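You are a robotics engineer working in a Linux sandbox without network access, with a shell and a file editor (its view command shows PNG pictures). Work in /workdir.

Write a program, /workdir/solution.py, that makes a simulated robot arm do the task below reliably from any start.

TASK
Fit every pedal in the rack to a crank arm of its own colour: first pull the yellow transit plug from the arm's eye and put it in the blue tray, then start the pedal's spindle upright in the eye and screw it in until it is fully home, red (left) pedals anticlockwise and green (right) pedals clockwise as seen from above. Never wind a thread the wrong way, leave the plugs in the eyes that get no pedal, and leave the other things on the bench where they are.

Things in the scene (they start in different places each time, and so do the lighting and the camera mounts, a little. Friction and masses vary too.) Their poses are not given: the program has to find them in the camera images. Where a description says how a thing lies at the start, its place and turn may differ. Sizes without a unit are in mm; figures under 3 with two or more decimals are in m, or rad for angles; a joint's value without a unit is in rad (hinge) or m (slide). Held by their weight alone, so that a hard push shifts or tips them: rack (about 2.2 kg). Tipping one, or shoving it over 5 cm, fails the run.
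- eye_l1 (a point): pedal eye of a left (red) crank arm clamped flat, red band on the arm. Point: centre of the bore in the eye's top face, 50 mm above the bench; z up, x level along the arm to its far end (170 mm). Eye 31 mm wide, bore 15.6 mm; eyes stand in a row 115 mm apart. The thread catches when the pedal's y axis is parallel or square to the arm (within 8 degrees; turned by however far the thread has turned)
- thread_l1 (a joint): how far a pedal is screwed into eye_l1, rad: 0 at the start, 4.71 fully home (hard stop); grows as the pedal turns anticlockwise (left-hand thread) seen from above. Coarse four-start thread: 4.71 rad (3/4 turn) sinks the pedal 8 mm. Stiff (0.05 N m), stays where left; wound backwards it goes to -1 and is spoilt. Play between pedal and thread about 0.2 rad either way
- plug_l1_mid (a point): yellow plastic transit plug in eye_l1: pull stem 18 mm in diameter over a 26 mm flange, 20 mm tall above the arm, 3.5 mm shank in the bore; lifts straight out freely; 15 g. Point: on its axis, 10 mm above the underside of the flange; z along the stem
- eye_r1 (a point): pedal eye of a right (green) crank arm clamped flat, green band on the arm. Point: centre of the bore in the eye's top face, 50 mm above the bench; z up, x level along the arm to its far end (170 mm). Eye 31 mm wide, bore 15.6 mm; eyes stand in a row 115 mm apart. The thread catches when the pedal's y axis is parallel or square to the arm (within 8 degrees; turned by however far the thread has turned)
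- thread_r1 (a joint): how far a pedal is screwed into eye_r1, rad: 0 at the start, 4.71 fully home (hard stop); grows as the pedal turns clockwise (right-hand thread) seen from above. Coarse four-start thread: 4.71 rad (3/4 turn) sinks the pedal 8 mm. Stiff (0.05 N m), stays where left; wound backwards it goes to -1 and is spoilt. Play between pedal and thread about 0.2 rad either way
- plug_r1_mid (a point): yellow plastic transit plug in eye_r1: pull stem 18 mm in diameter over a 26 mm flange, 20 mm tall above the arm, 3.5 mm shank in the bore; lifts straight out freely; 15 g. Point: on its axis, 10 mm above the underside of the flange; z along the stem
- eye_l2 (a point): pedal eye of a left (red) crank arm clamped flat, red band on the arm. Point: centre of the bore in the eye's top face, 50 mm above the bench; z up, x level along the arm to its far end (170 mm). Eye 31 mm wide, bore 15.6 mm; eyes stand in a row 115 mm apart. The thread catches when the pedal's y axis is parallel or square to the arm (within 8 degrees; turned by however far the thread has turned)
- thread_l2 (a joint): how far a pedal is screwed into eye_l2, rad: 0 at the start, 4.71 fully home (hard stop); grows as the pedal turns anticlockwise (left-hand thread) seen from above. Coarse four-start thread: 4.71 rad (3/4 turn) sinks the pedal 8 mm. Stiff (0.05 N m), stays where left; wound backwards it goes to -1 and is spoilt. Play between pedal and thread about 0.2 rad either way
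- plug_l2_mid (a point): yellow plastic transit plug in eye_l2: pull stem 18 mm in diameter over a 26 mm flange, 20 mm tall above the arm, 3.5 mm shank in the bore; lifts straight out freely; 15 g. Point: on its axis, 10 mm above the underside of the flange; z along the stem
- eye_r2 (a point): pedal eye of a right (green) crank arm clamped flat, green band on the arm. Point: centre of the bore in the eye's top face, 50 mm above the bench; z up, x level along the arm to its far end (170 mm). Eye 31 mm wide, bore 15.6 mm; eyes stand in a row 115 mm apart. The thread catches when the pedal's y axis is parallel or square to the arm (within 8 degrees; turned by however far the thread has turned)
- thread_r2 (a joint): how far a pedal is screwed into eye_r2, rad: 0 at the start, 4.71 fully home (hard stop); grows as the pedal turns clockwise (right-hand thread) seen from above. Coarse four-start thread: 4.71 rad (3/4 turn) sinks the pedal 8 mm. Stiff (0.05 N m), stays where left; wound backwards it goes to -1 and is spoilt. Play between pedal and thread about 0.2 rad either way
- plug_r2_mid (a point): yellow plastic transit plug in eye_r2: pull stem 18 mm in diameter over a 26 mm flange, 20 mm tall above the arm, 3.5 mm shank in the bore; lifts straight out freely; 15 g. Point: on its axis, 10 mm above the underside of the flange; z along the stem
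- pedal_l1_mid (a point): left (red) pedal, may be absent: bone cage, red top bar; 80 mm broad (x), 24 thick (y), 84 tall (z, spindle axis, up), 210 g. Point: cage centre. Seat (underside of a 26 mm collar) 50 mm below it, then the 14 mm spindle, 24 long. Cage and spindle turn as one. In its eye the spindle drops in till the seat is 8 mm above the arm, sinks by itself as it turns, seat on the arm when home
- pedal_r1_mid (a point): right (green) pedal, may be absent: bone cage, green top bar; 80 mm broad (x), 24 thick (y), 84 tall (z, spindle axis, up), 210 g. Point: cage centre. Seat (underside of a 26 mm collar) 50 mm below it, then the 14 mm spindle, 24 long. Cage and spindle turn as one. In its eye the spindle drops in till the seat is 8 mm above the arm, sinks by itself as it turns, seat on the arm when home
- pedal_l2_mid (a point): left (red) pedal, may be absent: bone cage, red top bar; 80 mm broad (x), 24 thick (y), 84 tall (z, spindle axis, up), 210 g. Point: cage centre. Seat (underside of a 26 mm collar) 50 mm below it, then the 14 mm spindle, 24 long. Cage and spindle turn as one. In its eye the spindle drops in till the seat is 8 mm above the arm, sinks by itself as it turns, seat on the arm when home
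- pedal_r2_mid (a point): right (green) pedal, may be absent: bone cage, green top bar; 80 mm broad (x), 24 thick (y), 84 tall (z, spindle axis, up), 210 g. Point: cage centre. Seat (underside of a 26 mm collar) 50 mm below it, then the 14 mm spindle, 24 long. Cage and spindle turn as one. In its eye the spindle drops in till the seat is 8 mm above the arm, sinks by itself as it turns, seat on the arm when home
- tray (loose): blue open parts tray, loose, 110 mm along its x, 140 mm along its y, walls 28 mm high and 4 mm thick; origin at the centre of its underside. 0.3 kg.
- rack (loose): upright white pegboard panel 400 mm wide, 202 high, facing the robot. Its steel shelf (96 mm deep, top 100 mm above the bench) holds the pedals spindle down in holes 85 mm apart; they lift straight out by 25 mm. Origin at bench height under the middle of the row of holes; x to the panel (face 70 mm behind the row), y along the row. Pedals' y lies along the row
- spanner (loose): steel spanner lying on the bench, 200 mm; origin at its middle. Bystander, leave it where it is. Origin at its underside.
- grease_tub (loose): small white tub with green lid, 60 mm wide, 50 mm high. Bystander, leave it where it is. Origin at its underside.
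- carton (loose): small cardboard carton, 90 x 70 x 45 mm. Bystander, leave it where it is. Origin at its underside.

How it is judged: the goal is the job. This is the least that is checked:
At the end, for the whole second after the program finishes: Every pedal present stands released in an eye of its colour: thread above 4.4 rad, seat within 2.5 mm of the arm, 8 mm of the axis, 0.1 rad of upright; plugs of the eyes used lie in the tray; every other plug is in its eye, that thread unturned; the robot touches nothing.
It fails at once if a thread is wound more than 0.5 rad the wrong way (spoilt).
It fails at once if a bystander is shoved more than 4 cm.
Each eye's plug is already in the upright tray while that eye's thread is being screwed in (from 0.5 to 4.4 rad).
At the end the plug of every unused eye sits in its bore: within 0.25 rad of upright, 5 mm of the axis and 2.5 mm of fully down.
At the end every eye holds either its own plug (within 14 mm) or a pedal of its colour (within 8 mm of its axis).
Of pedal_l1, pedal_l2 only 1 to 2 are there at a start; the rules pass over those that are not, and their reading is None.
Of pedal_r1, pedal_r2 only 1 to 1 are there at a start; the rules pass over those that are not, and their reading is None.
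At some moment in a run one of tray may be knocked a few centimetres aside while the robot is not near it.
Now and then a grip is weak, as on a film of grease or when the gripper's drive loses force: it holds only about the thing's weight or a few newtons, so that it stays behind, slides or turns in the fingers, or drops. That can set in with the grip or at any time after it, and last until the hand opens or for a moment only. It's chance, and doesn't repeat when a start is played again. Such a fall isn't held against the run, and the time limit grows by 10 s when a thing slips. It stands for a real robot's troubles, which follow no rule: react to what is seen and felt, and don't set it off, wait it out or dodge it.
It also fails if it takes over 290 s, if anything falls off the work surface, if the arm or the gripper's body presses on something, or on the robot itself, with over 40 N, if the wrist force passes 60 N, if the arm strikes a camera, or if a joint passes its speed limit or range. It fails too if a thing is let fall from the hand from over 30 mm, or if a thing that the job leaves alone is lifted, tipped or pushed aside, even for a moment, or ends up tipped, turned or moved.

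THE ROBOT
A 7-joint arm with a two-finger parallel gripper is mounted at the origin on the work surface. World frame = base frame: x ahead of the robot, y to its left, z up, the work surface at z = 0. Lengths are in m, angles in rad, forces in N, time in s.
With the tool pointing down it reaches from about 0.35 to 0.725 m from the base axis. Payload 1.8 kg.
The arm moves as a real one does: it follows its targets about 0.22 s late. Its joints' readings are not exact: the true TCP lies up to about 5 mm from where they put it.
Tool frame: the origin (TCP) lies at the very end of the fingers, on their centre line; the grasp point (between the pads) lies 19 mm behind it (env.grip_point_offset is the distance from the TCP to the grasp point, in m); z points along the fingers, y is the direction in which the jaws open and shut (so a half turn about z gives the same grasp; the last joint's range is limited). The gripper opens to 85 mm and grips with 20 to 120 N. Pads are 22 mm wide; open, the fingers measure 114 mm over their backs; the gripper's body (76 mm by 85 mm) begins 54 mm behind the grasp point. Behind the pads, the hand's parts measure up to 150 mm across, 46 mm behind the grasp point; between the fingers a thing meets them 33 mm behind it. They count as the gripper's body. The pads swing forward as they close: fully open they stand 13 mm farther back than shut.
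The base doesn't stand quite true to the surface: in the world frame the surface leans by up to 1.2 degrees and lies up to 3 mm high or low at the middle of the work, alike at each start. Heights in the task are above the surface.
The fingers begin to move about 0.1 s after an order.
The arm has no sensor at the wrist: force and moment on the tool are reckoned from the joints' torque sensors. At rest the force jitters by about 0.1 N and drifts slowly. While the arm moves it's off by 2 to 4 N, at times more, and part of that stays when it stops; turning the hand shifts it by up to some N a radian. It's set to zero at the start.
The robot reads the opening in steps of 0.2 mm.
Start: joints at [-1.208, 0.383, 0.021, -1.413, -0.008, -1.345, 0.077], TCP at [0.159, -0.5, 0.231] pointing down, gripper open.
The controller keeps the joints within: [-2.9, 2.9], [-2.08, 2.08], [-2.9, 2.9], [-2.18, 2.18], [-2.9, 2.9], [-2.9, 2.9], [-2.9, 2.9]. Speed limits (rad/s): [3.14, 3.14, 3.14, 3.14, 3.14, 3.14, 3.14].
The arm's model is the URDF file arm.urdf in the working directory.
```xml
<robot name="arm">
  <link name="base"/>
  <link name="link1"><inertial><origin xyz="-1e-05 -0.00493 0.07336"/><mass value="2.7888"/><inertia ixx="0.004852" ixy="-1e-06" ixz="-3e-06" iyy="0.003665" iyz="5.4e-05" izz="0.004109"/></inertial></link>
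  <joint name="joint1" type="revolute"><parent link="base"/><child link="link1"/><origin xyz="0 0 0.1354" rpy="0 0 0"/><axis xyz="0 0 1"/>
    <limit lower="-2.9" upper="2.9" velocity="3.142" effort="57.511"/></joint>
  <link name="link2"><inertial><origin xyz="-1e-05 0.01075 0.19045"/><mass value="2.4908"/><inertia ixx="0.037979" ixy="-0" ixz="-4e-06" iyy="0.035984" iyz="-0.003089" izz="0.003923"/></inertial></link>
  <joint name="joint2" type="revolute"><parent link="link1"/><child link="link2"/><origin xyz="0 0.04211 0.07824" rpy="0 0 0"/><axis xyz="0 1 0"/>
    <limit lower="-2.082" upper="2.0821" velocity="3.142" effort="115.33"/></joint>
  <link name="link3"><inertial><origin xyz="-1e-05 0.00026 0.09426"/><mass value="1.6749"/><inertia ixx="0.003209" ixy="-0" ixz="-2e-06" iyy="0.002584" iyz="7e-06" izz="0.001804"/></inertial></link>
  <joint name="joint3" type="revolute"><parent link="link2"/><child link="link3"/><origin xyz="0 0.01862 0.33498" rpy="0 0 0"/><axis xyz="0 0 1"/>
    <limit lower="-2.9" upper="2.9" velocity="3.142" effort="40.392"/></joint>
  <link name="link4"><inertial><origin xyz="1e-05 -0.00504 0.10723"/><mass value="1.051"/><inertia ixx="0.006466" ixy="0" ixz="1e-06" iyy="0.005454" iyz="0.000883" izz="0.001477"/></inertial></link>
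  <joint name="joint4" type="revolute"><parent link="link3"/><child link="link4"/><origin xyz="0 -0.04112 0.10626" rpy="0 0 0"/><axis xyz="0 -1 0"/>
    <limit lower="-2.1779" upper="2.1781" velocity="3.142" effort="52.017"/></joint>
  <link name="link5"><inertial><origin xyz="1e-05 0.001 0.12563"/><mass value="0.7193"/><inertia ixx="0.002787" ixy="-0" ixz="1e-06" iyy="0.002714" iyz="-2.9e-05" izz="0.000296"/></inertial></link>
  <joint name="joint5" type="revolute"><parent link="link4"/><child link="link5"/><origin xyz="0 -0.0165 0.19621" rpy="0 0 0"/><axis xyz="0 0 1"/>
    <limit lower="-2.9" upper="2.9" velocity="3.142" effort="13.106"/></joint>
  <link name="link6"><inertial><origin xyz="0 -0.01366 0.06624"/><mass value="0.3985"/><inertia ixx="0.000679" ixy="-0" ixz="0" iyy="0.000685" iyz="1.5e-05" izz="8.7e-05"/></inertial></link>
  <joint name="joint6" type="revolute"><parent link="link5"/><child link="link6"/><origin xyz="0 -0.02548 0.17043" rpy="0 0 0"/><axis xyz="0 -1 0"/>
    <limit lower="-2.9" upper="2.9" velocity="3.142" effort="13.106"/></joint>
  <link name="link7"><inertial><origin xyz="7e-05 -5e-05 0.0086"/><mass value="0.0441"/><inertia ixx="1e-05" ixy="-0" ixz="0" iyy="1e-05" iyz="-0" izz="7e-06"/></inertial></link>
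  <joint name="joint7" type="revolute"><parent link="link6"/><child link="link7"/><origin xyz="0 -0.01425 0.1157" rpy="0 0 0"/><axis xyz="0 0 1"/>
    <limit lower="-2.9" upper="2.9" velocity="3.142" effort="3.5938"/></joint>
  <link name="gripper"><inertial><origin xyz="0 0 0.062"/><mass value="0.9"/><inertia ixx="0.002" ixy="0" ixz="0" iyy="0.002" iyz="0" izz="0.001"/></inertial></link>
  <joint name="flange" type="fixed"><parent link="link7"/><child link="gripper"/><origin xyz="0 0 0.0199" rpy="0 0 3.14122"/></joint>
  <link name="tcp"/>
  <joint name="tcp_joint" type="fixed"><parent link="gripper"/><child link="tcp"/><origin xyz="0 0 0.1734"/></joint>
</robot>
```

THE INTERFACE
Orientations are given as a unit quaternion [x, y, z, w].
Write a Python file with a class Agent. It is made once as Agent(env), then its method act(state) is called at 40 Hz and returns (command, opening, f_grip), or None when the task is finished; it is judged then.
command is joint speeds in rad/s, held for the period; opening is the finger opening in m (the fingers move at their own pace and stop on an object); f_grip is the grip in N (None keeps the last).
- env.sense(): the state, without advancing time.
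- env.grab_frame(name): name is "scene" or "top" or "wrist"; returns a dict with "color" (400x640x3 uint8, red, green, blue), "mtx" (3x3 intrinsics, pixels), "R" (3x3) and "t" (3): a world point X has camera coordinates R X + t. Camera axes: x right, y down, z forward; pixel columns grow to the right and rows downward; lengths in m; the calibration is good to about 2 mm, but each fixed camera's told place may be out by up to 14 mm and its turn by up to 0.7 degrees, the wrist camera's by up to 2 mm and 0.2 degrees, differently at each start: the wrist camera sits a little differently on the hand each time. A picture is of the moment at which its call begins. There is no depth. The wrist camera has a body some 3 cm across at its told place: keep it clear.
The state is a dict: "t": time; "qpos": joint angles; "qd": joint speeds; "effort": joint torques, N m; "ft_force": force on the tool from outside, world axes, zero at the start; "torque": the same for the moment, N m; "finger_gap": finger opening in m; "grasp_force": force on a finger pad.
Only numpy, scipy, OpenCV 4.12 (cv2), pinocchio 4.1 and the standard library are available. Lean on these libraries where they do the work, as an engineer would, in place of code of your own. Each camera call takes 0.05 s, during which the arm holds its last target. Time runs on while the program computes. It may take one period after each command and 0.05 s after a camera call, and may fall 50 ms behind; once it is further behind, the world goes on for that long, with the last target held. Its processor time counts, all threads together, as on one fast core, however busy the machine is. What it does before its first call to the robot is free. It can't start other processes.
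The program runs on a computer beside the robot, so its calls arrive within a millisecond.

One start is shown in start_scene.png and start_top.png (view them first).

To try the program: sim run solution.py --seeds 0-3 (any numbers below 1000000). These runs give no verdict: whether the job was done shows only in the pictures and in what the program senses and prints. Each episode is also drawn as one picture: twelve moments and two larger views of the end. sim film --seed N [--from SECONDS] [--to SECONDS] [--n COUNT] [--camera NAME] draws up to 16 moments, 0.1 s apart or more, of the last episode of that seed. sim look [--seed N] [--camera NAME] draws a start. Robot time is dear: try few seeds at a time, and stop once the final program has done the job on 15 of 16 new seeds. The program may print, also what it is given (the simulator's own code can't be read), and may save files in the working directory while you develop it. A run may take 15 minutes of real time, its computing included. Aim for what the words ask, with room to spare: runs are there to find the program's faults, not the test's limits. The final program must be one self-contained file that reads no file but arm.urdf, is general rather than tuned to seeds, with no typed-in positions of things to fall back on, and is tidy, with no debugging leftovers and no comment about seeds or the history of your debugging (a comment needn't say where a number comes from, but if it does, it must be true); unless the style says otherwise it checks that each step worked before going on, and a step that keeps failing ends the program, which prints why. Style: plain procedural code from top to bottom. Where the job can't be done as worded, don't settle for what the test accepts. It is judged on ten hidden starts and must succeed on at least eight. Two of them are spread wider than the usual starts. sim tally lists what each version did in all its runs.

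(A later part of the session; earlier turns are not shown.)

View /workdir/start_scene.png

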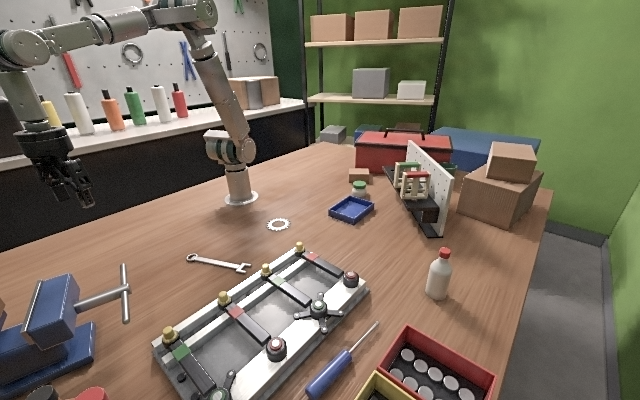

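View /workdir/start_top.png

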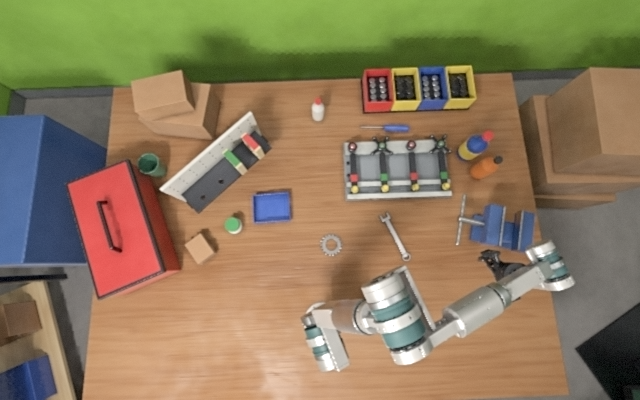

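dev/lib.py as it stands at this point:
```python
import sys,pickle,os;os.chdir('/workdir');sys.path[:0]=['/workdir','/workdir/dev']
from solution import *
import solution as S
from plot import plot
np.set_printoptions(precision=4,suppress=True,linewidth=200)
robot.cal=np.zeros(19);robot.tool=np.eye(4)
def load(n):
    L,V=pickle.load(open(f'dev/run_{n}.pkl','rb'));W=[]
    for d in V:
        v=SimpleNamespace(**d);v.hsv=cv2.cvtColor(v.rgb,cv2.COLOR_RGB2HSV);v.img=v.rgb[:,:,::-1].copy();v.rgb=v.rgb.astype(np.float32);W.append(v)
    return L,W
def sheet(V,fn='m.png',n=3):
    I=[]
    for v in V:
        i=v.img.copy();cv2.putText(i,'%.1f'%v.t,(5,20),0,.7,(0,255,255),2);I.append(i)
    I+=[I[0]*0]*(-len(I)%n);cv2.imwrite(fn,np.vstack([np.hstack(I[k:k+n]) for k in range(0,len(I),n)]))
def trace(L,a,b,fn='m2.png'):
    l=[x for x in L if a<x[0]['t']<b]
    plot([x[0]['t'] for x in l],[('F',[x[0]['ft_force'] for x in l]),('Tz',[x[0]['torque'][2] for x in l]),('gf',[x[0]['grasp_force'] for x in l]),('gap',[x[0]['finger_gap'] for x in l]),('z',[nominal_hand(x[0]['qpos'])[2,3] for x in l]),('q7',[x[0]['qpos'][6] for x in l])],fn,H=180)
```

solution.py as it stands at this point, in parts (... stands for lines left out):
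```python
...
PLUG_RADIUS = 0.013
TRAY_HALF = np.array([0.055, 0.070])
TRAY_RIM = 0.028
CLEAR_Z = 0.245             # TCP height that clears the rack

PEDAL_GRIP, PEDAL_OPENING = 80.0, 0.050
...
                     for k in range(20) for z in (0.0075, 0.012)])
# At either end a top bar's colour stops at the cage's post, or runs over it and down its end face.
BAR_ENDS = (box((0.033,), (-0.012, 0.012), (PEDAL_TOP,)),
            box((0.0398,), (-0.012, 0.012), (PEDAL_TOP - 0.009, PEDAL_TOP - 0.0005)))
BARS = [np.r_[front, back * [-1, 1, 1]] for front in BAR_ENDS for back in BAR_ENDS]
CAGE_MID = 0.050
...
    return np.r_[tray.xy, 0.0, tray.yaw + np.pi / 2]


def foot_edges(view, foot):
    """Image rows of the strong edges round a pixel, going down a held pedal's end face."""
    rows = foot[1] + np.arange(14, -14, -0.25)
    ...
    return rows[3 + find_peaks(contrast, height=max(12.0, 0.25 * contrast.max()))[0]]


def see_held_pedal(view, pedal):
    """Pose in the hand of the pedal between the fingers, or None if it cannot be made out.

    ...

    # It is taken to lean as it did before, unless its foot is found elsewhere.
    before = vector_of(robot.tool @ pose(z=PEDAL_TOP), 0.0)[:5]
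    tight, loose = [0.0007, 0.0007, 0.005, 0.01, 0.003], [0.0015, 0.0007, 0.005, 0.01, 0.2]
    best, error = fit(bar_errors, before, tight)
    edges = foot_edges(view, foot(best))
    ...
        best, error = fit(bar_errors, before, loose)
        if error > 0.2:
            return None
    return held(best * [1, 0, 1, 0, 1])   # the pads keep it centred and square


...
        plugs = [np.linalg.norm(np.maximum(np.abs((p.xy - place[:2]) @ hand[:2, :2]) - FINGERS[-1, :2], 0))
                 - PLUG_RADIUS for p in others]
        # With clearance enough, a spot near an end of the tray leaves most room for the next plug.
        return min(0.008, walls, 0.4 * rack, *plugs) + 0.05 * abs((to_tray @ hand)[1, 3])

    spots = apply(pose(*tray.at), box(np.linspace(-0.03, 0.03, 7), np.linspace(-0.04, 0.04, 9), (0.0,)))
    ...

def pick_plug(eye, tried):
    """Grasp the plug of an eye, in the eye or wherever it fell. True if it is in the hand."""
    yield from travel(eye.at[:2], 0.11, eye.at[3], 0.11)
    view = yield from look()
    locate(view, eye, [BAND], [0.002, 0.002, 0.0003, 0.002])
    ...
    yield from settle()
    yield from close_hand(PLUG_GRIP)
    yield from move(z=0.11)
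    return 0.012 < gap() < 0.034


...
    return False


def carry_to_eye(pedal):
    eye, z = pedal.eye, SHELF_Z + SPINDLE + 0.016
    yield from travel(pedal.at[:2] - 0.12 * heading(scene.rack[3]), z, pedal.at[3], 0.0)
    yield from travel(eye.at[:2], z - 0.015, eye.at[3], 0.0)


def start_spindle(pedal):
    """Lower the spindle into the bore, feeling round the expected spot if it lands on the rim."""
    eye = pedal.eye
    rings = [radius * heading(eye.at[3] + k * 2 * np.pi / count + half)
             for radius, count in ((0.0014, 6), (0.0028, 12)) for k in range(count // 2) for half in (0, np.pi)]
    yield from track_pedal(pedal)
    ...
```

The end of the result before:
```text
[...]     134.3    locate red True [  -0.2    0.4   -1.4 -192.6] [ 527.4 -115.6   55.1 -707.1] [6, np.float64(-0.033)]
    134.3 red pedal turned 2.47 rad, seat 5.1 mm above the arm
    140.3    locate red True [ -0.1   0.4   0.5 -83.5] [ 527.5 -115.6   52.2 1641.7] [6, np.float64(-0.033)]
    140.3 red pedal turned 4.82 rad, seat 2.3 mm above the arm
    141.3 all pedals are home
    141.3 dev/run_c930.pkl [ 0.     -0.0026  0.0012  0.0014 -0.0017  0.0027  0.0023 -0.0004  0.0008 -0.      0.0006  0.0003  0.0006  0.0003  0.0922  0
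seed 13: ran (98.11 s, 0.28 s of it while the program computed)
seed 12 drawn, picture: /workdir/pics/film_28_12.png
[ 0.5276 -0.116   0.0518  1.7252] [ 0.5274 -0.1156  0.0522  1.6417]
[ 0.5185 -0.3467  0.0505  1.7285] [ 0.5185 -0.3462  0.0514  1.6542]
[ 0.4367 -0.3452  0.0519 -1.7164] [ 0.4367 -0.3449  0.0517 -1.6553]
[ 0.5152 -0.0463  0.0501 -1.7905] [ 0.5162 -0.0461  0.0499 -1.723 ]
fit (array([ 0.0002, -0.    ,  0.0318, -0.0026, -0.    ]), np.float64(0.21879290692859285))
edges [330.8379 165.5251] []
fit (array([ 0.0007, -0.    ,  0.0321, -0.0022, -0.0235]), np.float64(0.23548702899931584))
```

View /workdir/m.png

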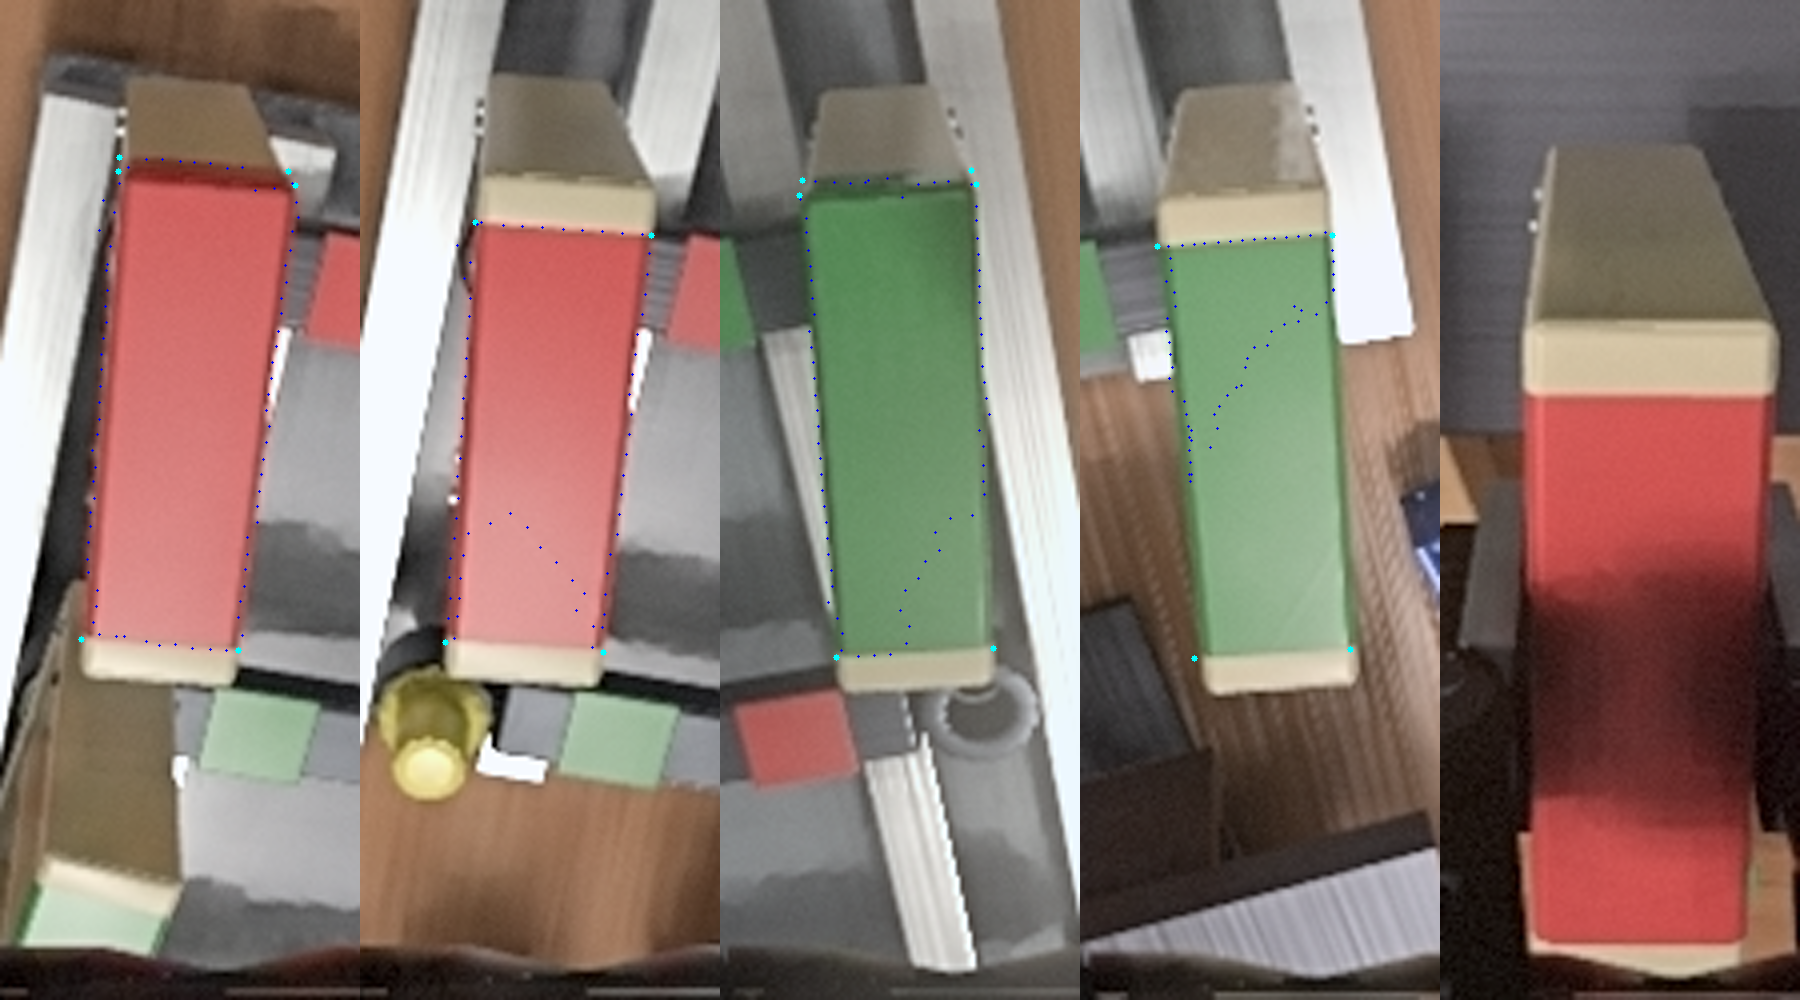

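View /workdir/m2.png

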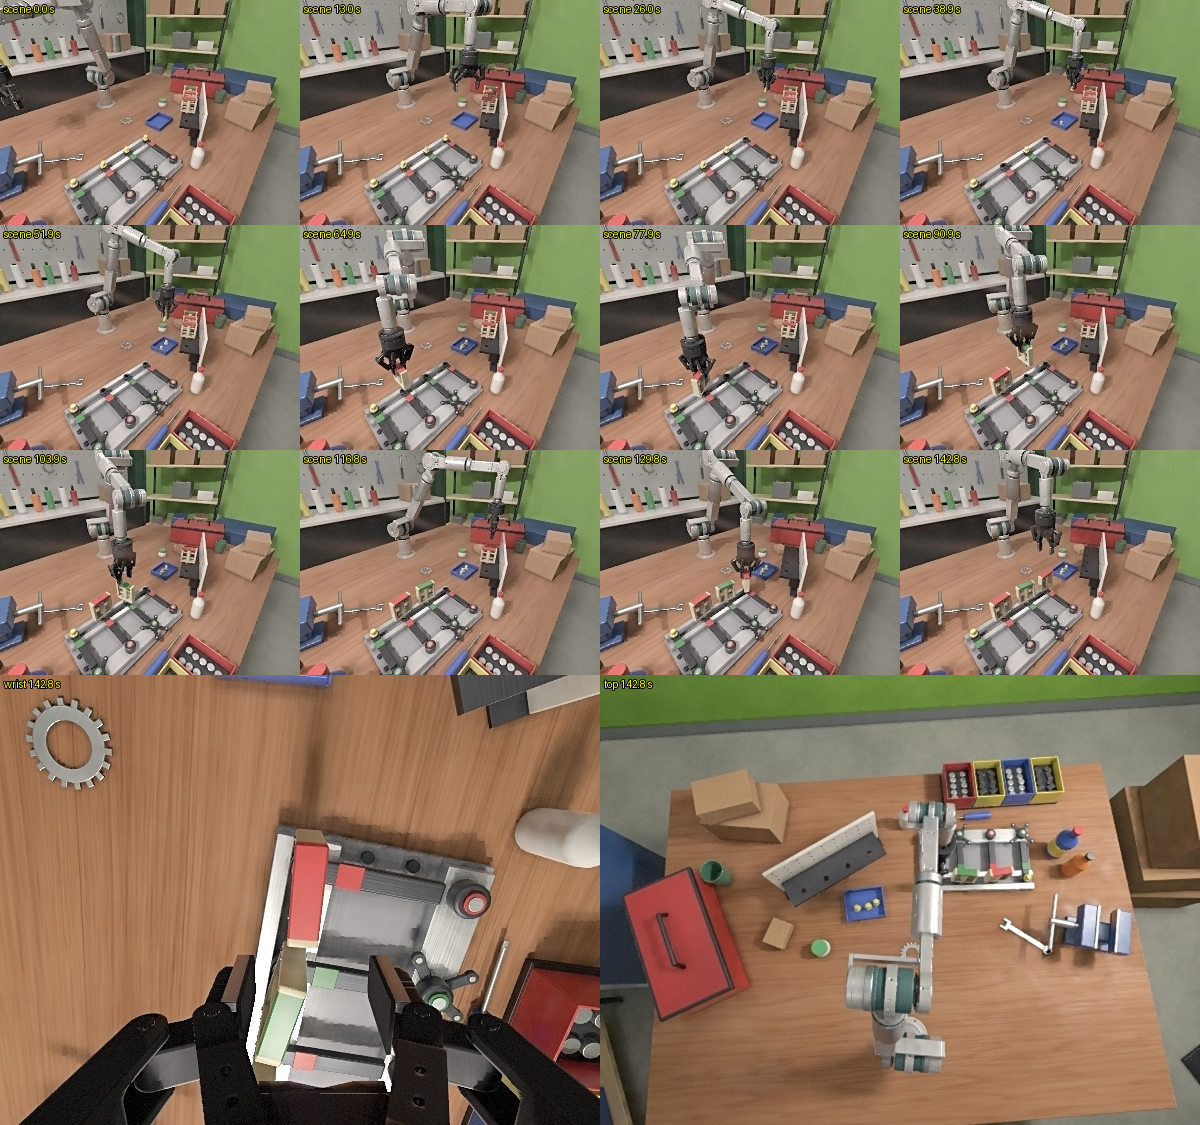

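```bash
cd /workdir; python3 - <<'E'
exec(open('/workdir/dev/ed.py').read())
rep("PEDAL_TOP - 0.009, PEDAL_TOP - 0.0005","PEDAL_TOP - 0.011, PEDAL_TOP - 0.0005")
between("def foot_edges","def see_held",'''def foot_row(view, expected):
    """Image row of a held pedal's foot: an edge where it is expected, else the first strong one; or None."""
    rows = expected[1] + np.arange(14, -14, -0.25)
    strip = sample(view, np.dstack(np.meshgrid(expected[0] + np.arange(-12, 13), rows)))
    contrast = np.linalg.norm(strip[6:] - strip[:-6], axis=2).mean(axis=1)
    peaks = find_peaks(contrast, height=9.0, prominence=3.0)[0]
    near = peaks[np.abs(rows[peaks + 3] - expected[1]) < 2.2]
    if len(near):
        return rows[near[contrast[near].argmax()] + 3]
    strong = peaks[contrast[peaks] > max(15.0, 0.25 * contrast.max())]
    return rows[strong[0] + 3] if len(strong) else None


''')
between("    tight, loose = ","    return held(best * [1",'''    best, error = fit(bar_errors, before, [0.0007, 0.0007, 0.005, 0.01, 0.003])
    if error > 1.5:
        return None
    row = foot_row(view, foot(best))
    if row is not None:
        best, _ = fit(lambda v: np.r_[bar_errors(v), [foot(v)[1] - row] * 30], best, [0.0015, 0.0007, 0.005, 0.01, 0.2])
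''')
between("def carry_to_eye","def start_spindle",'''def carry_to_eye(pedal):
    """Draw the pedal out in front of the rack, and keep in front of it on the way to the eye."""
    eye, z, rack = pedal.eye, SHELF_Z + SPINDLE + 0.016, pose(*scene.rack)
    here, there = apply(np.linalg.inv(rack), np.array([pedal.at[:3], eye.at[:3]]))
    for along in [here[1]] + [there[1]] * int(there[0] > -0.11):
        yield from travel(apply(rack, np.array([-0.12, along, 0])), z, scene.rack[3], 0.0)
    yield from travel(eye.at[:2], z - 0.010, eye.at[3], 0.0)


''')
rep("yield from travel(eye.at[:2], 0.11, eye.at[3], 0.11)","yield from travel(eye.at[:2], 0.11, eye.at[3], 0.21)")
rep("return min(0.008, walls, 0.4 * rack, *plugs)","return min(0.008, walls, 0.4 * rack, np.linalg.norm(place[:2]) - NEAREST, *plugs)")
rep("CLEAR_Z = 0.245","NEAREST = 0.365             # least distance from the base axis at which the hand gets down to the bench\nCLEAR_Z = 0.245")
rep("0.012 < gap() < 0.034","0.012 < gap() < 0.037")
save()
E
python3 dev/t8.py | grep -v "\] 0.[0-9]*$" | awk '{printf "%s | ", $0} NR%2==0{print ""}' | cut -c1-200
cat > dev/t17.py <<'E'
from lib import *
q0=np.array([0,.383,.021,-1.413,0,-1.345,0])
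for z in(.006,.019,.057,.11,.2,.245,.27,.31):
    ok=[r for r in np.arange(.2,.85,.005) if solve_joints(pose(r,0,z),q0) is not None];print(z,ok[0].round(3),ok[-1].round(3))
E
python3 dev/t17.py; cat solution.py
```

```text
a9f6 green False [ 0.504   0.277   0.1    -0.5652] False 0.00 | a9f6 green False [ 0.5013  0.2788  0.1    -0.5084] False 0.00 | 
0.006 0.38 0.8
0.019 0.38 0.8
0.057 0.365 0.79
0.11 0.335 0.78
0.2 0.26 0.75
0.245 0.2 0.73
0.27 0.2 0.72
0.31 0.2 0.695
"""Fit the pedals in the rack to crank arms of their own colour.

The top camera gives rough places. Wrist views of the cranks and the pedals then
calibrate the arm, the wrist camera and the lean of the bench in one fit, and all
later work is done in that bench frame (z up from the surface).

Every step is a generator that yields one joint target per control period.
A pose is a 4x4 matrix, or a vector (x, y, z, yaw, pitch, roll). The hand frame
lies at the TCP, with z back along the fingers and x towards the wrist camera.
"""
from itertools import combinations, product
from types import SimpleNamespace

import cv2
import numpy as np
import pinocchio as pin
from scipy.interpolate import CubicSpline
from scipy.optimize import least_squares
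from scipy.signal import find_peaks
from scipy.spatial.distance import cdist

cv2.setNumThreads(1)

DT = 0.025
MODEL = pin.buildModelFromUrdf("arm.urdf")
DATA = MODEL.createData()
TCP = MODEL.getFrameId("tcp")
FLIP = np.diag([1.0, -1.0, -1.0, 1.0])
JOINT_LIMIT = np.array([2.9, 2.08, 2.9, 2.18, 2.9, 2.9, 2.9]) - 0.03
JOINT_SPEED = 2.6
WRIST_RANGE = 2.75          # how far the last joint is wound
SAFE_FORCE = 25.0           # a free move stops at this force

EYE_Z = 0.050
EYE_PITCH = 0.115
BAND_X = 0.045              # from the bore to the middle of the colour band
THREAD_TURN = 4.71
THREAD_DEPTH = 0.008
THREAD_PLAY = 0.2
FULL_TURN = THREAD_TURN + THREAD_PLAY
THREAD_SENSE = {"red": 1, "green": -1}
SHELF_Z = 0.100
RACK_PITCH = 0.085
PEDAL_TOP = 0.092           # pedal frame: origin at the seat, z along the spindle
PEDAL_FOOT = np.array([[0.0395, 0.0, 0.008]])   # lower edge of the cage's end face
SPINDLE = 0.024
PEDAL_GRASP_Z = 0.060       # TCP above the seat
PLUG_GRASP_Z = 0.007        # TCP above the eye
PLUG_RADIUS = 0.013
TRAY_HALF = np.array([0.055, 0.070])
TRAY_RIM = 0.028
NEAREST = 0.365             # least distance from the base axis at which the hand gets down to the bench
CLEAR_Z = 0.245             # TCP height that clears the rack

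PEDAL_GRIP, PEDAL_OPENING = 80.0, 0.050
PLUG_GRIP, PLUG_OPENING = 30.0, 0.040
TRIES = 4

# Hue range (OpenCV units), least saturation and least value of each colour.
COLOURS = {"red": (168, 4, 85, 25), "green": (45, 88, 65, 25),
           "yellow": (19, 38, 100, 45), "blue": (102, 128, 90, 35), "bone": (18, 45, 75, 50)}

# Expected size of each calibration error.
CAL_SIGMA = np.r_[[0.005] * 7,              # joint readings
                  [0.0015] * 3, [0.002] * 3,    # wrist camera's place and turn
                  0.004, 1.0, 1.0,          # its focal length (share) and centre (pixels)
                  0.003, 0.012, 0.012]      # height and lean of the bench

robot = SimpleNamespace()   # readings, targets and calibration
scene = SimpleNamespace()   # eyes, pedals, tray and rack, as far as they are known


class Failed(Exception):
    """A step that cannot be completed."""


class Dropped(Exception):
    """The fingers have closed past the thing they held."""


# ---------------------------------------------------------------- geometry

def pose(x=0.0, y=0.0, z=0.0, yaw=0.0, pitch=0.0, roll=0.0):
    T = np.eye(4)
    T[:3, :3] = pin.rpy.rpyToMatrix(roll, pitch, yaw)
    T[:3, 3] = x, y, z
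    return T


def apply(T, points):
    return points @ T[:3, :3].T + T[:3, 3]


def wrap(angle, period=2 * np.pi):
    return (angle + period / 2) % period - period / 2


def heading(angle):
    return np.array([np.cos(angle), np.sin(angle)])


def bearing(vector):
    return np.arctan2(vector[1], vector[0])


def outward(yaw, xy):
    """Of yaw and its opposite, the one that points away from the base."""
    return bearing(xy) + wrap(yaw - bearing(xy), np.pi)


def box(xs, ys, zs):
    return np.array([[x, y, z] for x in xs for y in ys for z in zs])


# Coloured parts, in the frame of an eye or of a pedal.
BAND = box((BAND_X - 0.013, BAND_X + 0.013), (-0.0124, 0.0124), (0.0,))
HUB_RING = np.array([np.r_[[0.170, 0] + 0.011 * heading(k * np.pi / 10), z]
                     for k in range(20) for z in (0.0075, 0.012)])
# At either end a top bar's colour stops at the cage's post, or runs over it and down its end face.
BAR_ENDS = (box((0.033,), (-0.012, 0.012), (PEDAL_TOP,)),
            box((0.0398,), (-0.012, 0.012), (PEDAL_TOP - 0.011, PEDAL_TOP - 0.0005)))
BARS = [np.r_[front, back * [-1, 1, 1]] for front in BAR_ENDS for back in BAR_ENDS]
CAGE_MID = 0.050
CAGE_HALF = np.array([0.040, 0.012, 0.042])
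CAGE = box((-1, 1), (-1, 1), (-1, 1)) * CAGE_HALF + [0, 0, CAGE_MID]

# Hand frame: the fingers round a plug, and the parts above them that stand out farthest.
FINGERS = box((-0.012, 0.012), (-0.031, -0.01, 0.01, 0.031), (0.0,))
HAND = np.r_[box((-0.02, 0.02), (-0.07, 0.07), (0.065,)), box((-0.04, 0.04), (-0.043, 0.043), (0.073,)),
             box((0.066, 0.098), (0.0,), (0.128, 0.160)), box((-0.05, 0.05), (-0.05, 0.05), (0.2, 0.3))]
PALM_EDGE = np.array([[0.010, 0.0, 0.073]])     # hides what lies lower in the wrist image


# -------------------------------------------------------------- kinematics

def nominal_hand(q):
    pin.framesForwardKinematics(MODEL, DATA, q)
    return DATA.oMf[TCP].homogeneous @ FLIP


def bench_from_base(cal):
    return pose(z=cal[16], pitch=cal[17], roll=cal[18], x=0.5) @ pose(x=-0.5)


def hand_pose(q, cal=None):
    cal = robot.cal if cal is None else cal
    return bench_from_base(cal) @ nominal_hand(q + cal[:7])


def solve_joints(hand, q):
    """Joints near q that put the hand at a pose, the third joint kept still; None if there are none."""
    goal = np.linalg.inv(bench_from_base(robot.cal)) @ hand
    q = q + robot.cal[:7]
    for _ in range(40):
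        now = nominal_hand(q)
        error = np.r_[goal[:3, 3] - now[:3, 3], pin.log3(goal[:3, :3] @ now[:3, :3].T)]
        if np.linalg.norm(error) < 1e-5:
            q = q - robot.cal[:7]
            return q if np.all(np.abs(q) < JOINT_LIMIT) else None
        J = pin.computeFrameJacobian(MODEL, DATA, q, TCP, pin.LOCAL_WORLD_ALIGNED)
        J[:, 2] = 0
        step = J.T @ np.linalg.solve(J @ J.T + 1e-6 * np.eye(6), error)
        q = q + step / max(1.0, np.abs(step).max() / 0.3)
    return None


def vector_of(T, near_yaw):
    roll, pitch, yaw = pin.rpy.matrixToRpy(T[:3, :3])
    return np.r_[T[:3, 3], near_yaw + wrap(yaw - near_yaw), pitch, roll]


def tool_vector(q):
    """Pose vector of the steered frame: the hand, or the pedal it holds."""
    return vector_of(hand_pose(q) @ robot.tool, q[0] - q[6])


def joints_for(vector, q, tool):
    joints = solve_joints(pose(*vector) @ np.linalg.inv(tool), q)
    if joints is None or np.abs(joints - q).max() > 0.5:
        raise Failed(f"the pose {np.round(vector, 3)} is out of reach")
    return joints


def straight_path(q, start, goal, tool):
    """Joint path from q that takes the frame `tool` in a straight line between two pose vectors."""
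    count = 2 + int(np.linalg.norm((goal - start) / [0.015, 0.015, 0.015, 0.1, 0.1, 0.1]))
    path = [q]
    for vector in np.linspace(start, goal, count)[1:]:
        path.append(joints_for(vector, path[-1], tool))
    return np.array(path)


# ------------------------------------------------------------------ motion

def force():
    return np.asarray(robot.state["ft_force"])


def gap():
    return robot.state["finger_gap"]


def check_grip():
    if robot.held_gap is not None and gap() < 0.6 * robot.held_gap:
        robot.lost_at = hand_pose(np.array(robot.state["qpos"]))[:2, 3]
        raise Dropped


def wait(seconds):
    for _ in range(round(seconds / DT)):
        yield robot.q


def settle():
    """Wait until the arm has caught up with its target."""
    yield from wait(0.3)
    for _ in range(30):
        if np.abs(robot.state["qd"]).max() < 0.012:
            break
        yield robot.q


def align_target():
    """Take the resting arm's readings as its target; the arm must touch nothing."""
    yield from wait(0.9)
    readings = []
    for _ in range(10):
        readings.append(robot.state["qpos"])
        yield robot.q
    robot.q = np.mean(readings, axis=0)


def reach(joints):
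    while np.abs(joints - robot.q).max() > 1e-9:
        yield joints


def relax():
    """Pull the target back to where the arm is."""
    yield from reach(np.array(robot.state["qpos"]))


def follow(path, speed=0.35, limit=SAFE_FORCE):
    """Run smoothly along a joint path. False if the hand met something."""
    distance = np.linalg.norm(nominal_hand(path[-1])[:3, 3] - nominal_hand(path[0])[:3, 3])
    turn = np.abs(np.diff(path, axis=0)).sum(axis=0).max()
    seconds = max(0.2, distance / speed, 1.8 * distance ** 0.5, turn / 1.3, 0.8 * turn ** 0.5)
    u = np.linspace(0, 1, round(seconds / DT) + 1)[1:]
    rest = force()
    for joints in CubicSpline(np.linspace(0, 1, len(path)), path)(u * u * (3 - 2 * u)):
        yield from reach(joints)
        check_grip()
        if np.linalg.norm(force() - rest) > limit:
            yield from relax()
            return False
    return True


def move(xy=None, z=None, yaw=None, speed=0.35):
    """Take the steered frame straight to an upright pose; what is not given stays. False if it met something."""
    here = tool_vector(robot.q)
    goal = np.r_[here[:2] if xy is None else xy[:2], here[2] if z is None else z,
                 here[3] if yaw is None else yaw, 0.0, 0.0]
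    return (yield from follow(straight_path(robot.q, here, goal, robot.tool), speed))


def travel(xy, z, yaw, over):
    """Go to a pose without dipping below the height `over` on the way."""
    here = tool_vector(robot.q)
    legs = [(None, over, None)] if here[2] < over - 0.005 else []
    legs += [(xy, max(z, over), yaw)] + ([(xy, z, yaw)] if z < over else [])
    for leg in legs:
        if not (yield from move(*leg)):
            raise Failed(f"the arm ran into something on its way to {np.round(xy, 3)}")


def lower(z, speed, limit):
    """Go straight down to z, or until the upward force has grown by `limit`. True on contact."""
    vector = tool_vector(robot.q)
    rest = force()
    for height in np.r_[np.arange(vector[2], z, -speed * DT), [z] * 10]:
        vector[2] = height
        yield joints_for(vector, robot.q, robot.tool)
        check_grip()
        change = force() - rest
        if change[2] > limit or np.linalg.norm(change) > SAFE_FORCE:
            yield from relax()
            return True
    return False


def close_hand(grip):
    robot.opening, robot.grip = 0.0, grip
    yield from wait(0.25)
    for _ in range(40):
        before = gap()
        yield from wait(0.1)
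        if before - gap() < 0.0003:
            break
    robot.held_gap = gap()


def open_hand(opening):
    robot.opening, robot.tool, robot.held_gap = opening, np.eye(4), None
    for _ in range(60):
        yield robot.q
        if gap() > opening - 0.003:
            break


# ------------------------------------------------------------------ vision

def white_balance(name, image):
    """Take the colour cast of the light out of an image, by the greys in that camera's first image."""
    if name not in robot.gains:
        _, saturation, value = cv2.split(cv2.cvtColor(image, cv2.COLOR_RGB2HSV))
        grey = image[(saturation < 55) & (value > 80) & (value < 240)].mean(axis=0)
        robot.gains[name] = (grey.min() / grey).astype(np.float32)
    return image * robot.gains[name]


def take_view(name):
    q = np.array(robot.env.sense()["qpos"])
    frame = robot.env.grab_frame(name)
    told = np.eye(4)
    told[:3, :3], told[:3, 3] = frame["R"].T, -frame["R"].T @ frame["t"]
    mount = np.linalg.inv(nominal_hand(q)) @ told if name == "wrist" else None
    rgb = white_balance(name, frame["color"])
    return SimpleNamespace(rgb=rgb, hsv=cv2.cvtColor(rgb.astype(np.uint8), cv2.COLOR_RGB2HSV),
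                           K=np.array(frame["mtx"]), q=q, told=told, mount=mount)


def look():
    yield from settle()
    view = take_view("wrist")
    yield robot.q
    return view


def camera(view, cal=None):
    """Calibrated intrinsics and bench-frame pose of the camera that took a view."""
    cal = robot.cal if cal is None else cal
    if view.mount is None:
        return view.K, bench_from_base(cal) @ view.told
    K = view.K * [1 + cal[13], 1 + cal[13], 1]
    K[:2, 2] += cal[14:16]
    return K, hand_pose(view.q, cal) @ view.mount @ pose(*cal[7:13])


def project(cam, points):
    K, T = cam
    rays = (points - T[:3, 3]) @ T[:3, :3] @ K.T
    return rays[:, :2] / rays[:, 2:]


def on_level(cam, pixels, z):
    """Where the rays through pixels meet the level z."""
    K, T = cam
    rays = np.c_[pixels, np.ones(len(pixels))] @ np.linalg.inv(K).T @ T[:3, :3].T
    return T[:2, 3] + rays[:, :2] * (z - T[2, 3]) / rays[:, 2:]


def colour_mask(view, colour, pale=False):
    """Pixels of a colour; `pale` also lets in those that glare has washed out."""
    low, high, saturation, value = COLOURS[colour]
    if pale:
        saturation *= 0.4
    elif view.mount is None:
        saturation *= 0.7   # from afar, small things blur into their surroundings
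    h, s, v = cv2.split(view.hsv)
    hue = (h >= low) & (h <= high) if low < high else (h >= low) | (h <= high)
    mask = (hue & (s >= saturation) & (v >= value)).astype(np.uint8)
    return cv2.morphologyEx(mask, cv2.MORPH_OPEN, np.ones((3, 3)))


def sample(view, pixels):
    pixels = pixels.astype(np.float32)
< truncated lines 387-952 >
...l.eye
    rings = [radius * heading(eye.at[3] + k * 2 * np.pi / count + half)
             for radius, count in ((0.0014, 6), (0.0028, 12)) for k in range(count // 2) for half in (0, np.pi)]
    yield from track_pedal(pedal)
    yield from move(eye.at[:2], eye.at[2] + SPINDLE + 0.008)
    yield from align_target()
    for offset in [np.zeros(2)] * 2 + rings:
        yield from move(eye.at[:2] + offset, eye.at[2] + SPINDLE + 0.005)
        yield from settle()
        pedal.free_force = force()
        if not (yield from lower(eye.at[2] + SPINDLE - 0.005, 0.008, 5.0)):
            yield from lower(eye.at[2] + THREAD_DEPTH - 0.004, 0.012, 5.0)
        yield from track_pedal(pedal)
        if pedal.at[2] < eye.at[2] + THREAD_DEPTH + 0.005:
            return
        print("the spindle is not in the bore yet")
        yield from move(z=eye.at[2] + SPINDLE + 0.005)
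    raise Failed("the spindle does not go into the bore")


def find_fallen_pedal(pedal):
    """Pose of a pedal that fell from the hand, from three views of it."""
    for xy, yaw in search_spots():
        yield from travel(xy, 0.28, yaw, CLEAR_Z)
        seen = find_cages((yield from look()), pedal)
        if not seen:
            continue
        guess, cages = min(seen, key=lambda c: np.linalg.norm(c.xy - robot.lost_at)).xy, []
        for back, aside in ((0.06, 0.07), (0.06, -0.07), (0.02, 0.0)):
            yield from travel(within_reach(guess - back * heading(yaw) + aside * heading(yaw + np.pi / 2)),
                              0.21, yaw, 0.21)
            cages += [c for c in find_cages((yield from look()), pedal) if np.linalg.norm(c.xy - guess) < 0.06]
        T = cage_pose(cages) if len(cages) >= 2 else None
        if T is not None:
            return T
    raise Failed(f"the fallen {pedal.colour} pedal cannot be found")


def hand_is_clear(q, pedal):
    """Whether the hand above the fingers keeps off the bench, the cranks, the rack and the other pedals."""
    points = apply(hand_pose(q), HAND)
    blocks = [(scene.rack, (-0.05, -0.33, -0.1), (0.09, 0.33, 0.11))]
    blocks += [(eye.at, (-0.025, -0.06, -0.05), (0.2, 0.06, 0.012)) for eye in scene.eyes]
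    blocks += [(other.at, (-0.05, -0.05, 0), (0.05, 0.05, 0.1)) for other in scene.pedals if other is not pedal]
    for place, low, high in blocks:
        local = apply(np.linalg.inv(pose(*place)), points)
        if np.any(np.all((local > low) & (local < high), axis=1)):
            return False
    return points[:, 2].min() > 0.02


def rescue_plans(pedal, T):
    """Ways to grasp a fallen pedal with the hand leaning, and to stand it up over its eye.

    Each is the pedal's pose in the hand, the opening and four joint paths: over, down, up and across.
    """
    axis = int(abs(T[2, 1]) > abs(T[2, 0]))
    face, up = np.eye(3)[axis] * np.sign(T[2, axis]), np.eye(3)[2]
    tcp = face * (CAGE_HALF[axis] - 0.021) + up * PEDAL_GRASP_Z
    opening = min(0.085, 2 * CAGE_HALF[1 - axis] + 0.02)
    leans = sorted((0.0, 0.2, 0.4, 0.6, 0.75, 0.9, 1.1, 1.3), key=lambda t: max(
        np.pi / 2 - t, np.arccos(T[2, :3] @ (np.cos(t) * face + np.sin(t) * up))))
    for lean, side, unwind, quarters in product(leans, (1, -1), (0, -1, 1), (0, 1, -1, 2, -2, 3, -3)):
        back, camera_side = np.cos(lean) * face + np.sin(lean) * up, side * (np.sin(lean) * face - np.cos(lean) * up)
        grasp = np.eye(4)
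        grasp[:3] = np.c_[camera_side, np.cross(back, camera_side), back, tcp]
        held, here = np.linalg.inv(grasp), tool_vector(robot.q)
        hand = vector_of(T @ grasp, here[3] + 2 * np.pi * unwind)
        near = np.r_[hand[:3] + 0.06 * (T @ grasp)[:3, 2], hand[3:]]
        lying = vector_of(T, 0.0)
        raised = lying + [0, 0, 0.20 - lying[2], 0, 0, 0]
        yaw = lying[3] + wrap(pedal.eye.at[3] - lying[3], np.pi / 2) + quarters * np.pi / 2
        standing = np.r_[pedal.eye.at[:2], 0.18, yaw, 0, 0]
        legs = [(here, np.r_[near[:2], CLEAR_Z, near[3:]], np.eye(4)), (np.r_[near[:2], CLEAR_Z, near[3:]], near, np.eye(4)),
                (near, hand, np.eye(4)), (lying, raised, held), (raised, standing, held),
                (standing, standing - [0, 0, 0.18 - EYE_Z, 0, 0, 0], held)]
        paths = [[robot.q]]
        try:
            for leg in legs:
                paths.append(straight_path(paths[-1][-1], *leg))
        except Failed:
            continue
        if all(hand_is_clear(q, pedal) for path in paths[1:] for q in path[::-3]):
            yield held, opening, paths[1:-1]


def rescue_pedal(pedal):
    """Pick up a fallen pedal and leave it standing in its eye."""
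    T = yield from find_fallen_pedal(pedal)
    yield from travel(within_reach(T[:2, 3]), CLEAR_Z, bearing(T[:2, 3]), CLEAR_Z)
    plan = next(rescue_plans(pedal, T), None)
    if plan is None:
        raise Failed(f"the fallen {pedal.colour} pedal lies where the hand cannot stand it up")
    held, opening, (over, down, reach_in, lift, across) = plan
    yield from open_hand(opening)
    if not ((yield from follow(over)) and (yield from follow(down, 0.15))):
        raise Failed("the arm ran into something on its way to a fallen pedal")
    yield from settle()
    if (yield from follow(reach_in, 0.02, 8.0)):
        yield from settle()
        yield from close_hand(PEDAL_GRIP)
        if abs(gap() - 2 * np.abs(held[1, :3]) @ CAGE_HALF) < 0.004:
            robot.tool = held
            if not ((yield from follow(lift, 0.15)) and (yield from follow(across, 0.2))):
                raise Failed("the arm ran into something with a fallen pedal")
            yield from start_spindle(pedal)
    yield from open_hand(opening)
    yield from withdraw()


def withdraw():
    """Draw a leaning hand back along its fingers, raise it and point it down again."""
    here = tool_vector(robot.q)
    back = here + np.r_[0.07 * pose(*here)[:3, 2], 0, 0, 0]
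    high = np.r_[back[:2], 0.27, back[3:]]
    yield from follow(straight_path(robot.q, here, back, robot.tool), 0.08)
    yield from follow(straight_path(robot.q, back, high, robot.tool))
    xy = within_reach(high[:2])
    upright = solve_joints(pose(*xy, 0.27, bearing(xy)), np.r_[bearing(xy), robot.start[1:6], 0.0])
    yield from follow(np.array([robot.q, upright]))


def turn_stroke(pedal):
    """Turn the held pedal the way of its thread, until it is home or the wrist is wound up.

    The stop takes less torque than the joints can feel, so the turn is ended by its angle.
    """
    sense = THREAD_SENSE[pedal.colour]
    vector = tool_vector(robot.q)
    first_yaw, first_gap = vector[3], gap()
    angle = min(FULL_TURN - pedal.turned, WRIST_RANGE + sense * robot.q[6])
    done, rate = 0.0, 0.0
    while done < angle - 0.001:
        rate = min(1.2, rate + 3 * DT, 0.05 + np.sqrt(4 * (angle - done)))
        done += rate * DT
        change = force() - pedal.free_force
        sinking = rate * THREAD_DEPTH / THREAD_TURN if pedal.turned + done > THREAD_PLAY else 0.0
        vector[2] += DT * (0.0004 * (change[2] - 3.5) - sinking)
        vector[3] = first_yaw + sense * done
        yield joints_for(vector, robot.q, robot.tool)
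        if gap() > first_gap + 0.003 or np.linalg.norm(change) > SAFE_FORCE:
            print("the turn is broken off: the pedal twists in the fingers or binds")
            yield from relax()
            break
    yield from settle()
    pedal.at = tool_vector(np.array(robot.state["qpos"]))[:4]
    pedal.turned += sense * (pedal.at[3] - first_yaw)


def inspect_pedal(pedal):
    """Look down on the released pedal, and correct its height and the count of its turn. False if it leans."""
    eye, expected = pedal.eye, pedal.at[3]
    pedal.at[:2] = eye.at[:2]
    view = yield from look()
    if not any(locate(view, pedal, [pedal.shape], [slack, slack, 0.005, 0.5]) for slack in (0.001, 0.008)):
        return False
    pedal.turned += THREAD_SENSE[pedal.colour] * wrap(pedal.at[3] - expected, np.pi)
    return np.linalg.norm(pedal.at[:2] - eye.at[:2]) < 0.004


def straighten_pedal(pedal):
    """Take hold of a pedal that leans in its eye, set it upright and press it down."""
    yield from open_hand(0.07)
    if not (yield from grasp_pedal(pedal)):
        raise Failed(f"the {pedal.colour} pedal is no longer in its eye")
    yield from track_pedal(pedal)
    yield from move(pedal.eye.at[:2], speed=0.02)
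    yield from settle()
    yield from lower(pedal.eye.at[2], 0.008, 3.0)
    yield from track_pedal(pedal)


def screw_home(pedal):
    eye, sense = pedal.eye, THREAD_SENSE[pedal.colour]
    # The turn is counted from the orientation at which the thread catches.
    pedal.turned = THREAD_PLAY - (THREAD_PLAY - sense * (pedal.at[3] - eye.at[3])) % (np.pi / 2)
    last_height = np.inf
    # A pedal that has slid or turned in the fingers is grasped afresh first.
    holding = holds_pedal() and robot.tool[2, 2] > np.cos(0.06) and robot.tool[2, 3] > -PEDAL_GRASP_Z - 0.01
    for _ in range(2 * TRIES):
        if holding:
            yield from turn_stroke(pedal)
        driven = pedal.turned
        yield from release_pedal(pedal)

        # The same grasp, wound back by half turns until the wrist has room for the rest.
        wrist = sense * (robot.q[6] + tool_vector(robot.q)[3] - pedal.at[3])
        while FULL_TURN - driven > WRIST_RANGE + wrist + 0.05 and wrist + np.pi < WRIST_RANGE + 0.1:
            pedal.at[3] -= sense * np.pi
            pedal.shape = pedal.shape * [-1, -1, 1]
            wrist += np.pi
        yield from move(eye.at[:2], yaw=pedal.at[3])
        if not (yield from inspect_pedal(pedal)):
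            print(f"the {pedal.colour} pedal does not stand straight in its eye")
            yield from straighten_pedal(pedal)
            holding = True
            continue
        height = pedal.at[2] - eye.at[2]
        print(f"{pedal.colour} pedal turned {pedal.turned:.2f} rad, seat {1000 * height:.1f} mm above the arm")
        if driven > FULL_TURN - 0.06 and pedal.turned > FULL_TURN - THREAD_PLAY:
            if height < 0.0023 or last_height - 0.001 < height < 0.003:
                return
            # Still high: the thread may have caught one start late, and then a quarter turn will sink it.
            pedal.turned, last_height = pedal.turned - np.pi / 2, height
        holding = yield from grasp_pedal(pedal)
    raise Failed(f"the {pedal.colour} pedal does not screw home")


def bring_to_eye(pedal):
    """Get the pedal's spindle into its eye, from the rack or from wherever it falls on the way."""
    home, in_eye = pedal.at.copy(), pedal.eye.at + [0, 0, THREAD_DEPTH, 0]
    in_rack, robot.lost_at = True, home[:2]
    for _ in range(TRIES + 1):
        yield from open_hand(PEDAL_OPENING)
        try:
            in_rack = in_rack and (yield from stands_at(pedal, home))
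            if in_rack:
                if (yield from lift_from_rack(pedal)):
                    in_rack = False
                    yield from carry_to_eye(pedal)
                    yield from start_spindle(pedal)
                    return
            elif (yield from stands_at(pedal, in_eye)):
                return
            else:
                yield from rescue_pedal(pedal)
        except Dropped:
            print(f"the {pedal.colour} pedal slipped from the fingers")
            yield from open_hand(PEDAL_OPENING)
            yield from withdraw()
    raise Failed(f"the {pedal.colour} pedal could not be brought to its eye")


# ----------------------------------------------------------------- the job

def do_job():
    top = take_view("top")
    row, tray_at = find_row(top), find_tray(top)
    guesses = find_pedals(top, 0.016) or find_pedals(top, 0.025) or find_pedals(top, 0.025, pale=True)
    if row is None or not guesses or tray_at is None:
        raise Failed("the top camera does not show the cranks, the pedals and the tray")

    scene.eyes = yield from survey_cranks(row)
    scene.pedals = yield from survey_rack(guesses)
    scene.rack = scene.pedals[0].at.copy()
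    assign(scene.pedals, scene.eyes)
    print("pedals in the rack:", ", ".join(pedal.colour for pedal in scene.pedals))

    # Over the tray the hand turns its camera away from the rack.
    hand_yaw = max(scene.rack[3] - 2.3, bearing(tray_at) - 2.1)
    scene.tray = SimpleNamespace(at=tray_at, hand_yaw=hand_yaw, plug_area=0.0)
    yield from travel(within_reach(tray_at[:2]), CLEAR_Z, row[2], CLEAR_Z)
    for pedal in scene.pedals:
        yield from remove_plug(pedal.eye)

    # The eye farthest from the rack comes first, so that no pedal is carried over a fitted one.
    for pedal in sorted(scene.pedals, key=lambda pedal: -np.linalg.norm(pedal.eye.at[:2] - scene.rack[:2])):
        yield from bring_to_eye(pedal)
        yield from screw_home(pedal)
    yield from move(z=CLEAR_Z)
    yield from settle()
    print("all pedals are home")


class Agent:
    def __init__(self, env):
        robot.env, robot.state = env, env.sense()
        robot.q = robot.start = np.array(robot.state["qpos"])
        robot.cal, robot.tool = np.zeros(len(CAL_SIGMA)), np.eye(4)
        robot.opening, robot.grip, robot.held_gap = 0.085, PLUG_GRIP, None
        robot.gains = {}
        self.job = do_job()

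    def act(self, state):
        robot.state = state
        try:
            target = next(self.job)
        except StopIteration:
            return None
        except Failed as reason:
            print("giving up:", reason)
            return None
        step = target - robot.q
        step = step / max(1.0, np.abs(step).max() / (JOINT_SPEED * DT))
        robot.q = robot.q + step
        return step / DT, robot.opening, robot.grip
Traceback (most recent call last):
  File "/workdir/dev/t8.py", line 11, in <module>
    v=near(V,t);h=robot.tool=see_held_pedal(v,p);print('   ',t,np.r_[h[:3,3]*1000,np.degrees(pin.rpy.matrixToRpy(h[:3,:3]))].round(1),((hand_pose(v.q)@h)[:3,3]*1000).round(1))
                             ~~~~~~~~~~~~~~^^^^^
  File "/workdir/solution.py", line 583, in see_held_pedal
    best, error = fit(bar_errors, before, [0.0007, 0.0007, 0.005, 0.01, 0.003])
                  ~~~^^^^^^^^^^^^^^^^^^^^^^^^^^^^^^^^^^^^^^^^^^^^^^^^^^^^^^^^^^
  File "/workdir/solution.py", line 466, in fit
    step = least_squares(lambda u: residuals(first + u), np.zeros(len(guess)), ftol=1e-4, max_nfev=50).x
           ~~~~~~~~~~~~~^^^^^^^^^^^^^^^^^^^^^^^^^^^^^^^^^^^^^^^^^^^^^^^^^^^^^^^^^^^^^^^^^^^^^^^^^^^^^^
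  File "/workdir/solution.py", line 466, in <lambda>
    step = least_squares(lambda u: residuals(first + u), np.zeros(len(guess)), ftol=1e-4, max_nfev=50).x
                                   ~~~~~~~~~^^^^^^^^^^^
  File "/workdir/solution.py", line 462, in residuals
    pixels = errors(guess + u * sigma)
  File "/workdir/solution.py", line 579, in bar_errors
    return weights * edge_error(cam, apply(held(v), pedal.shape), outline)
                                                    ^^^^^^^^^^^
AttributeError: 'types.SimpleNamespace' object has no attribute 'shape'
```

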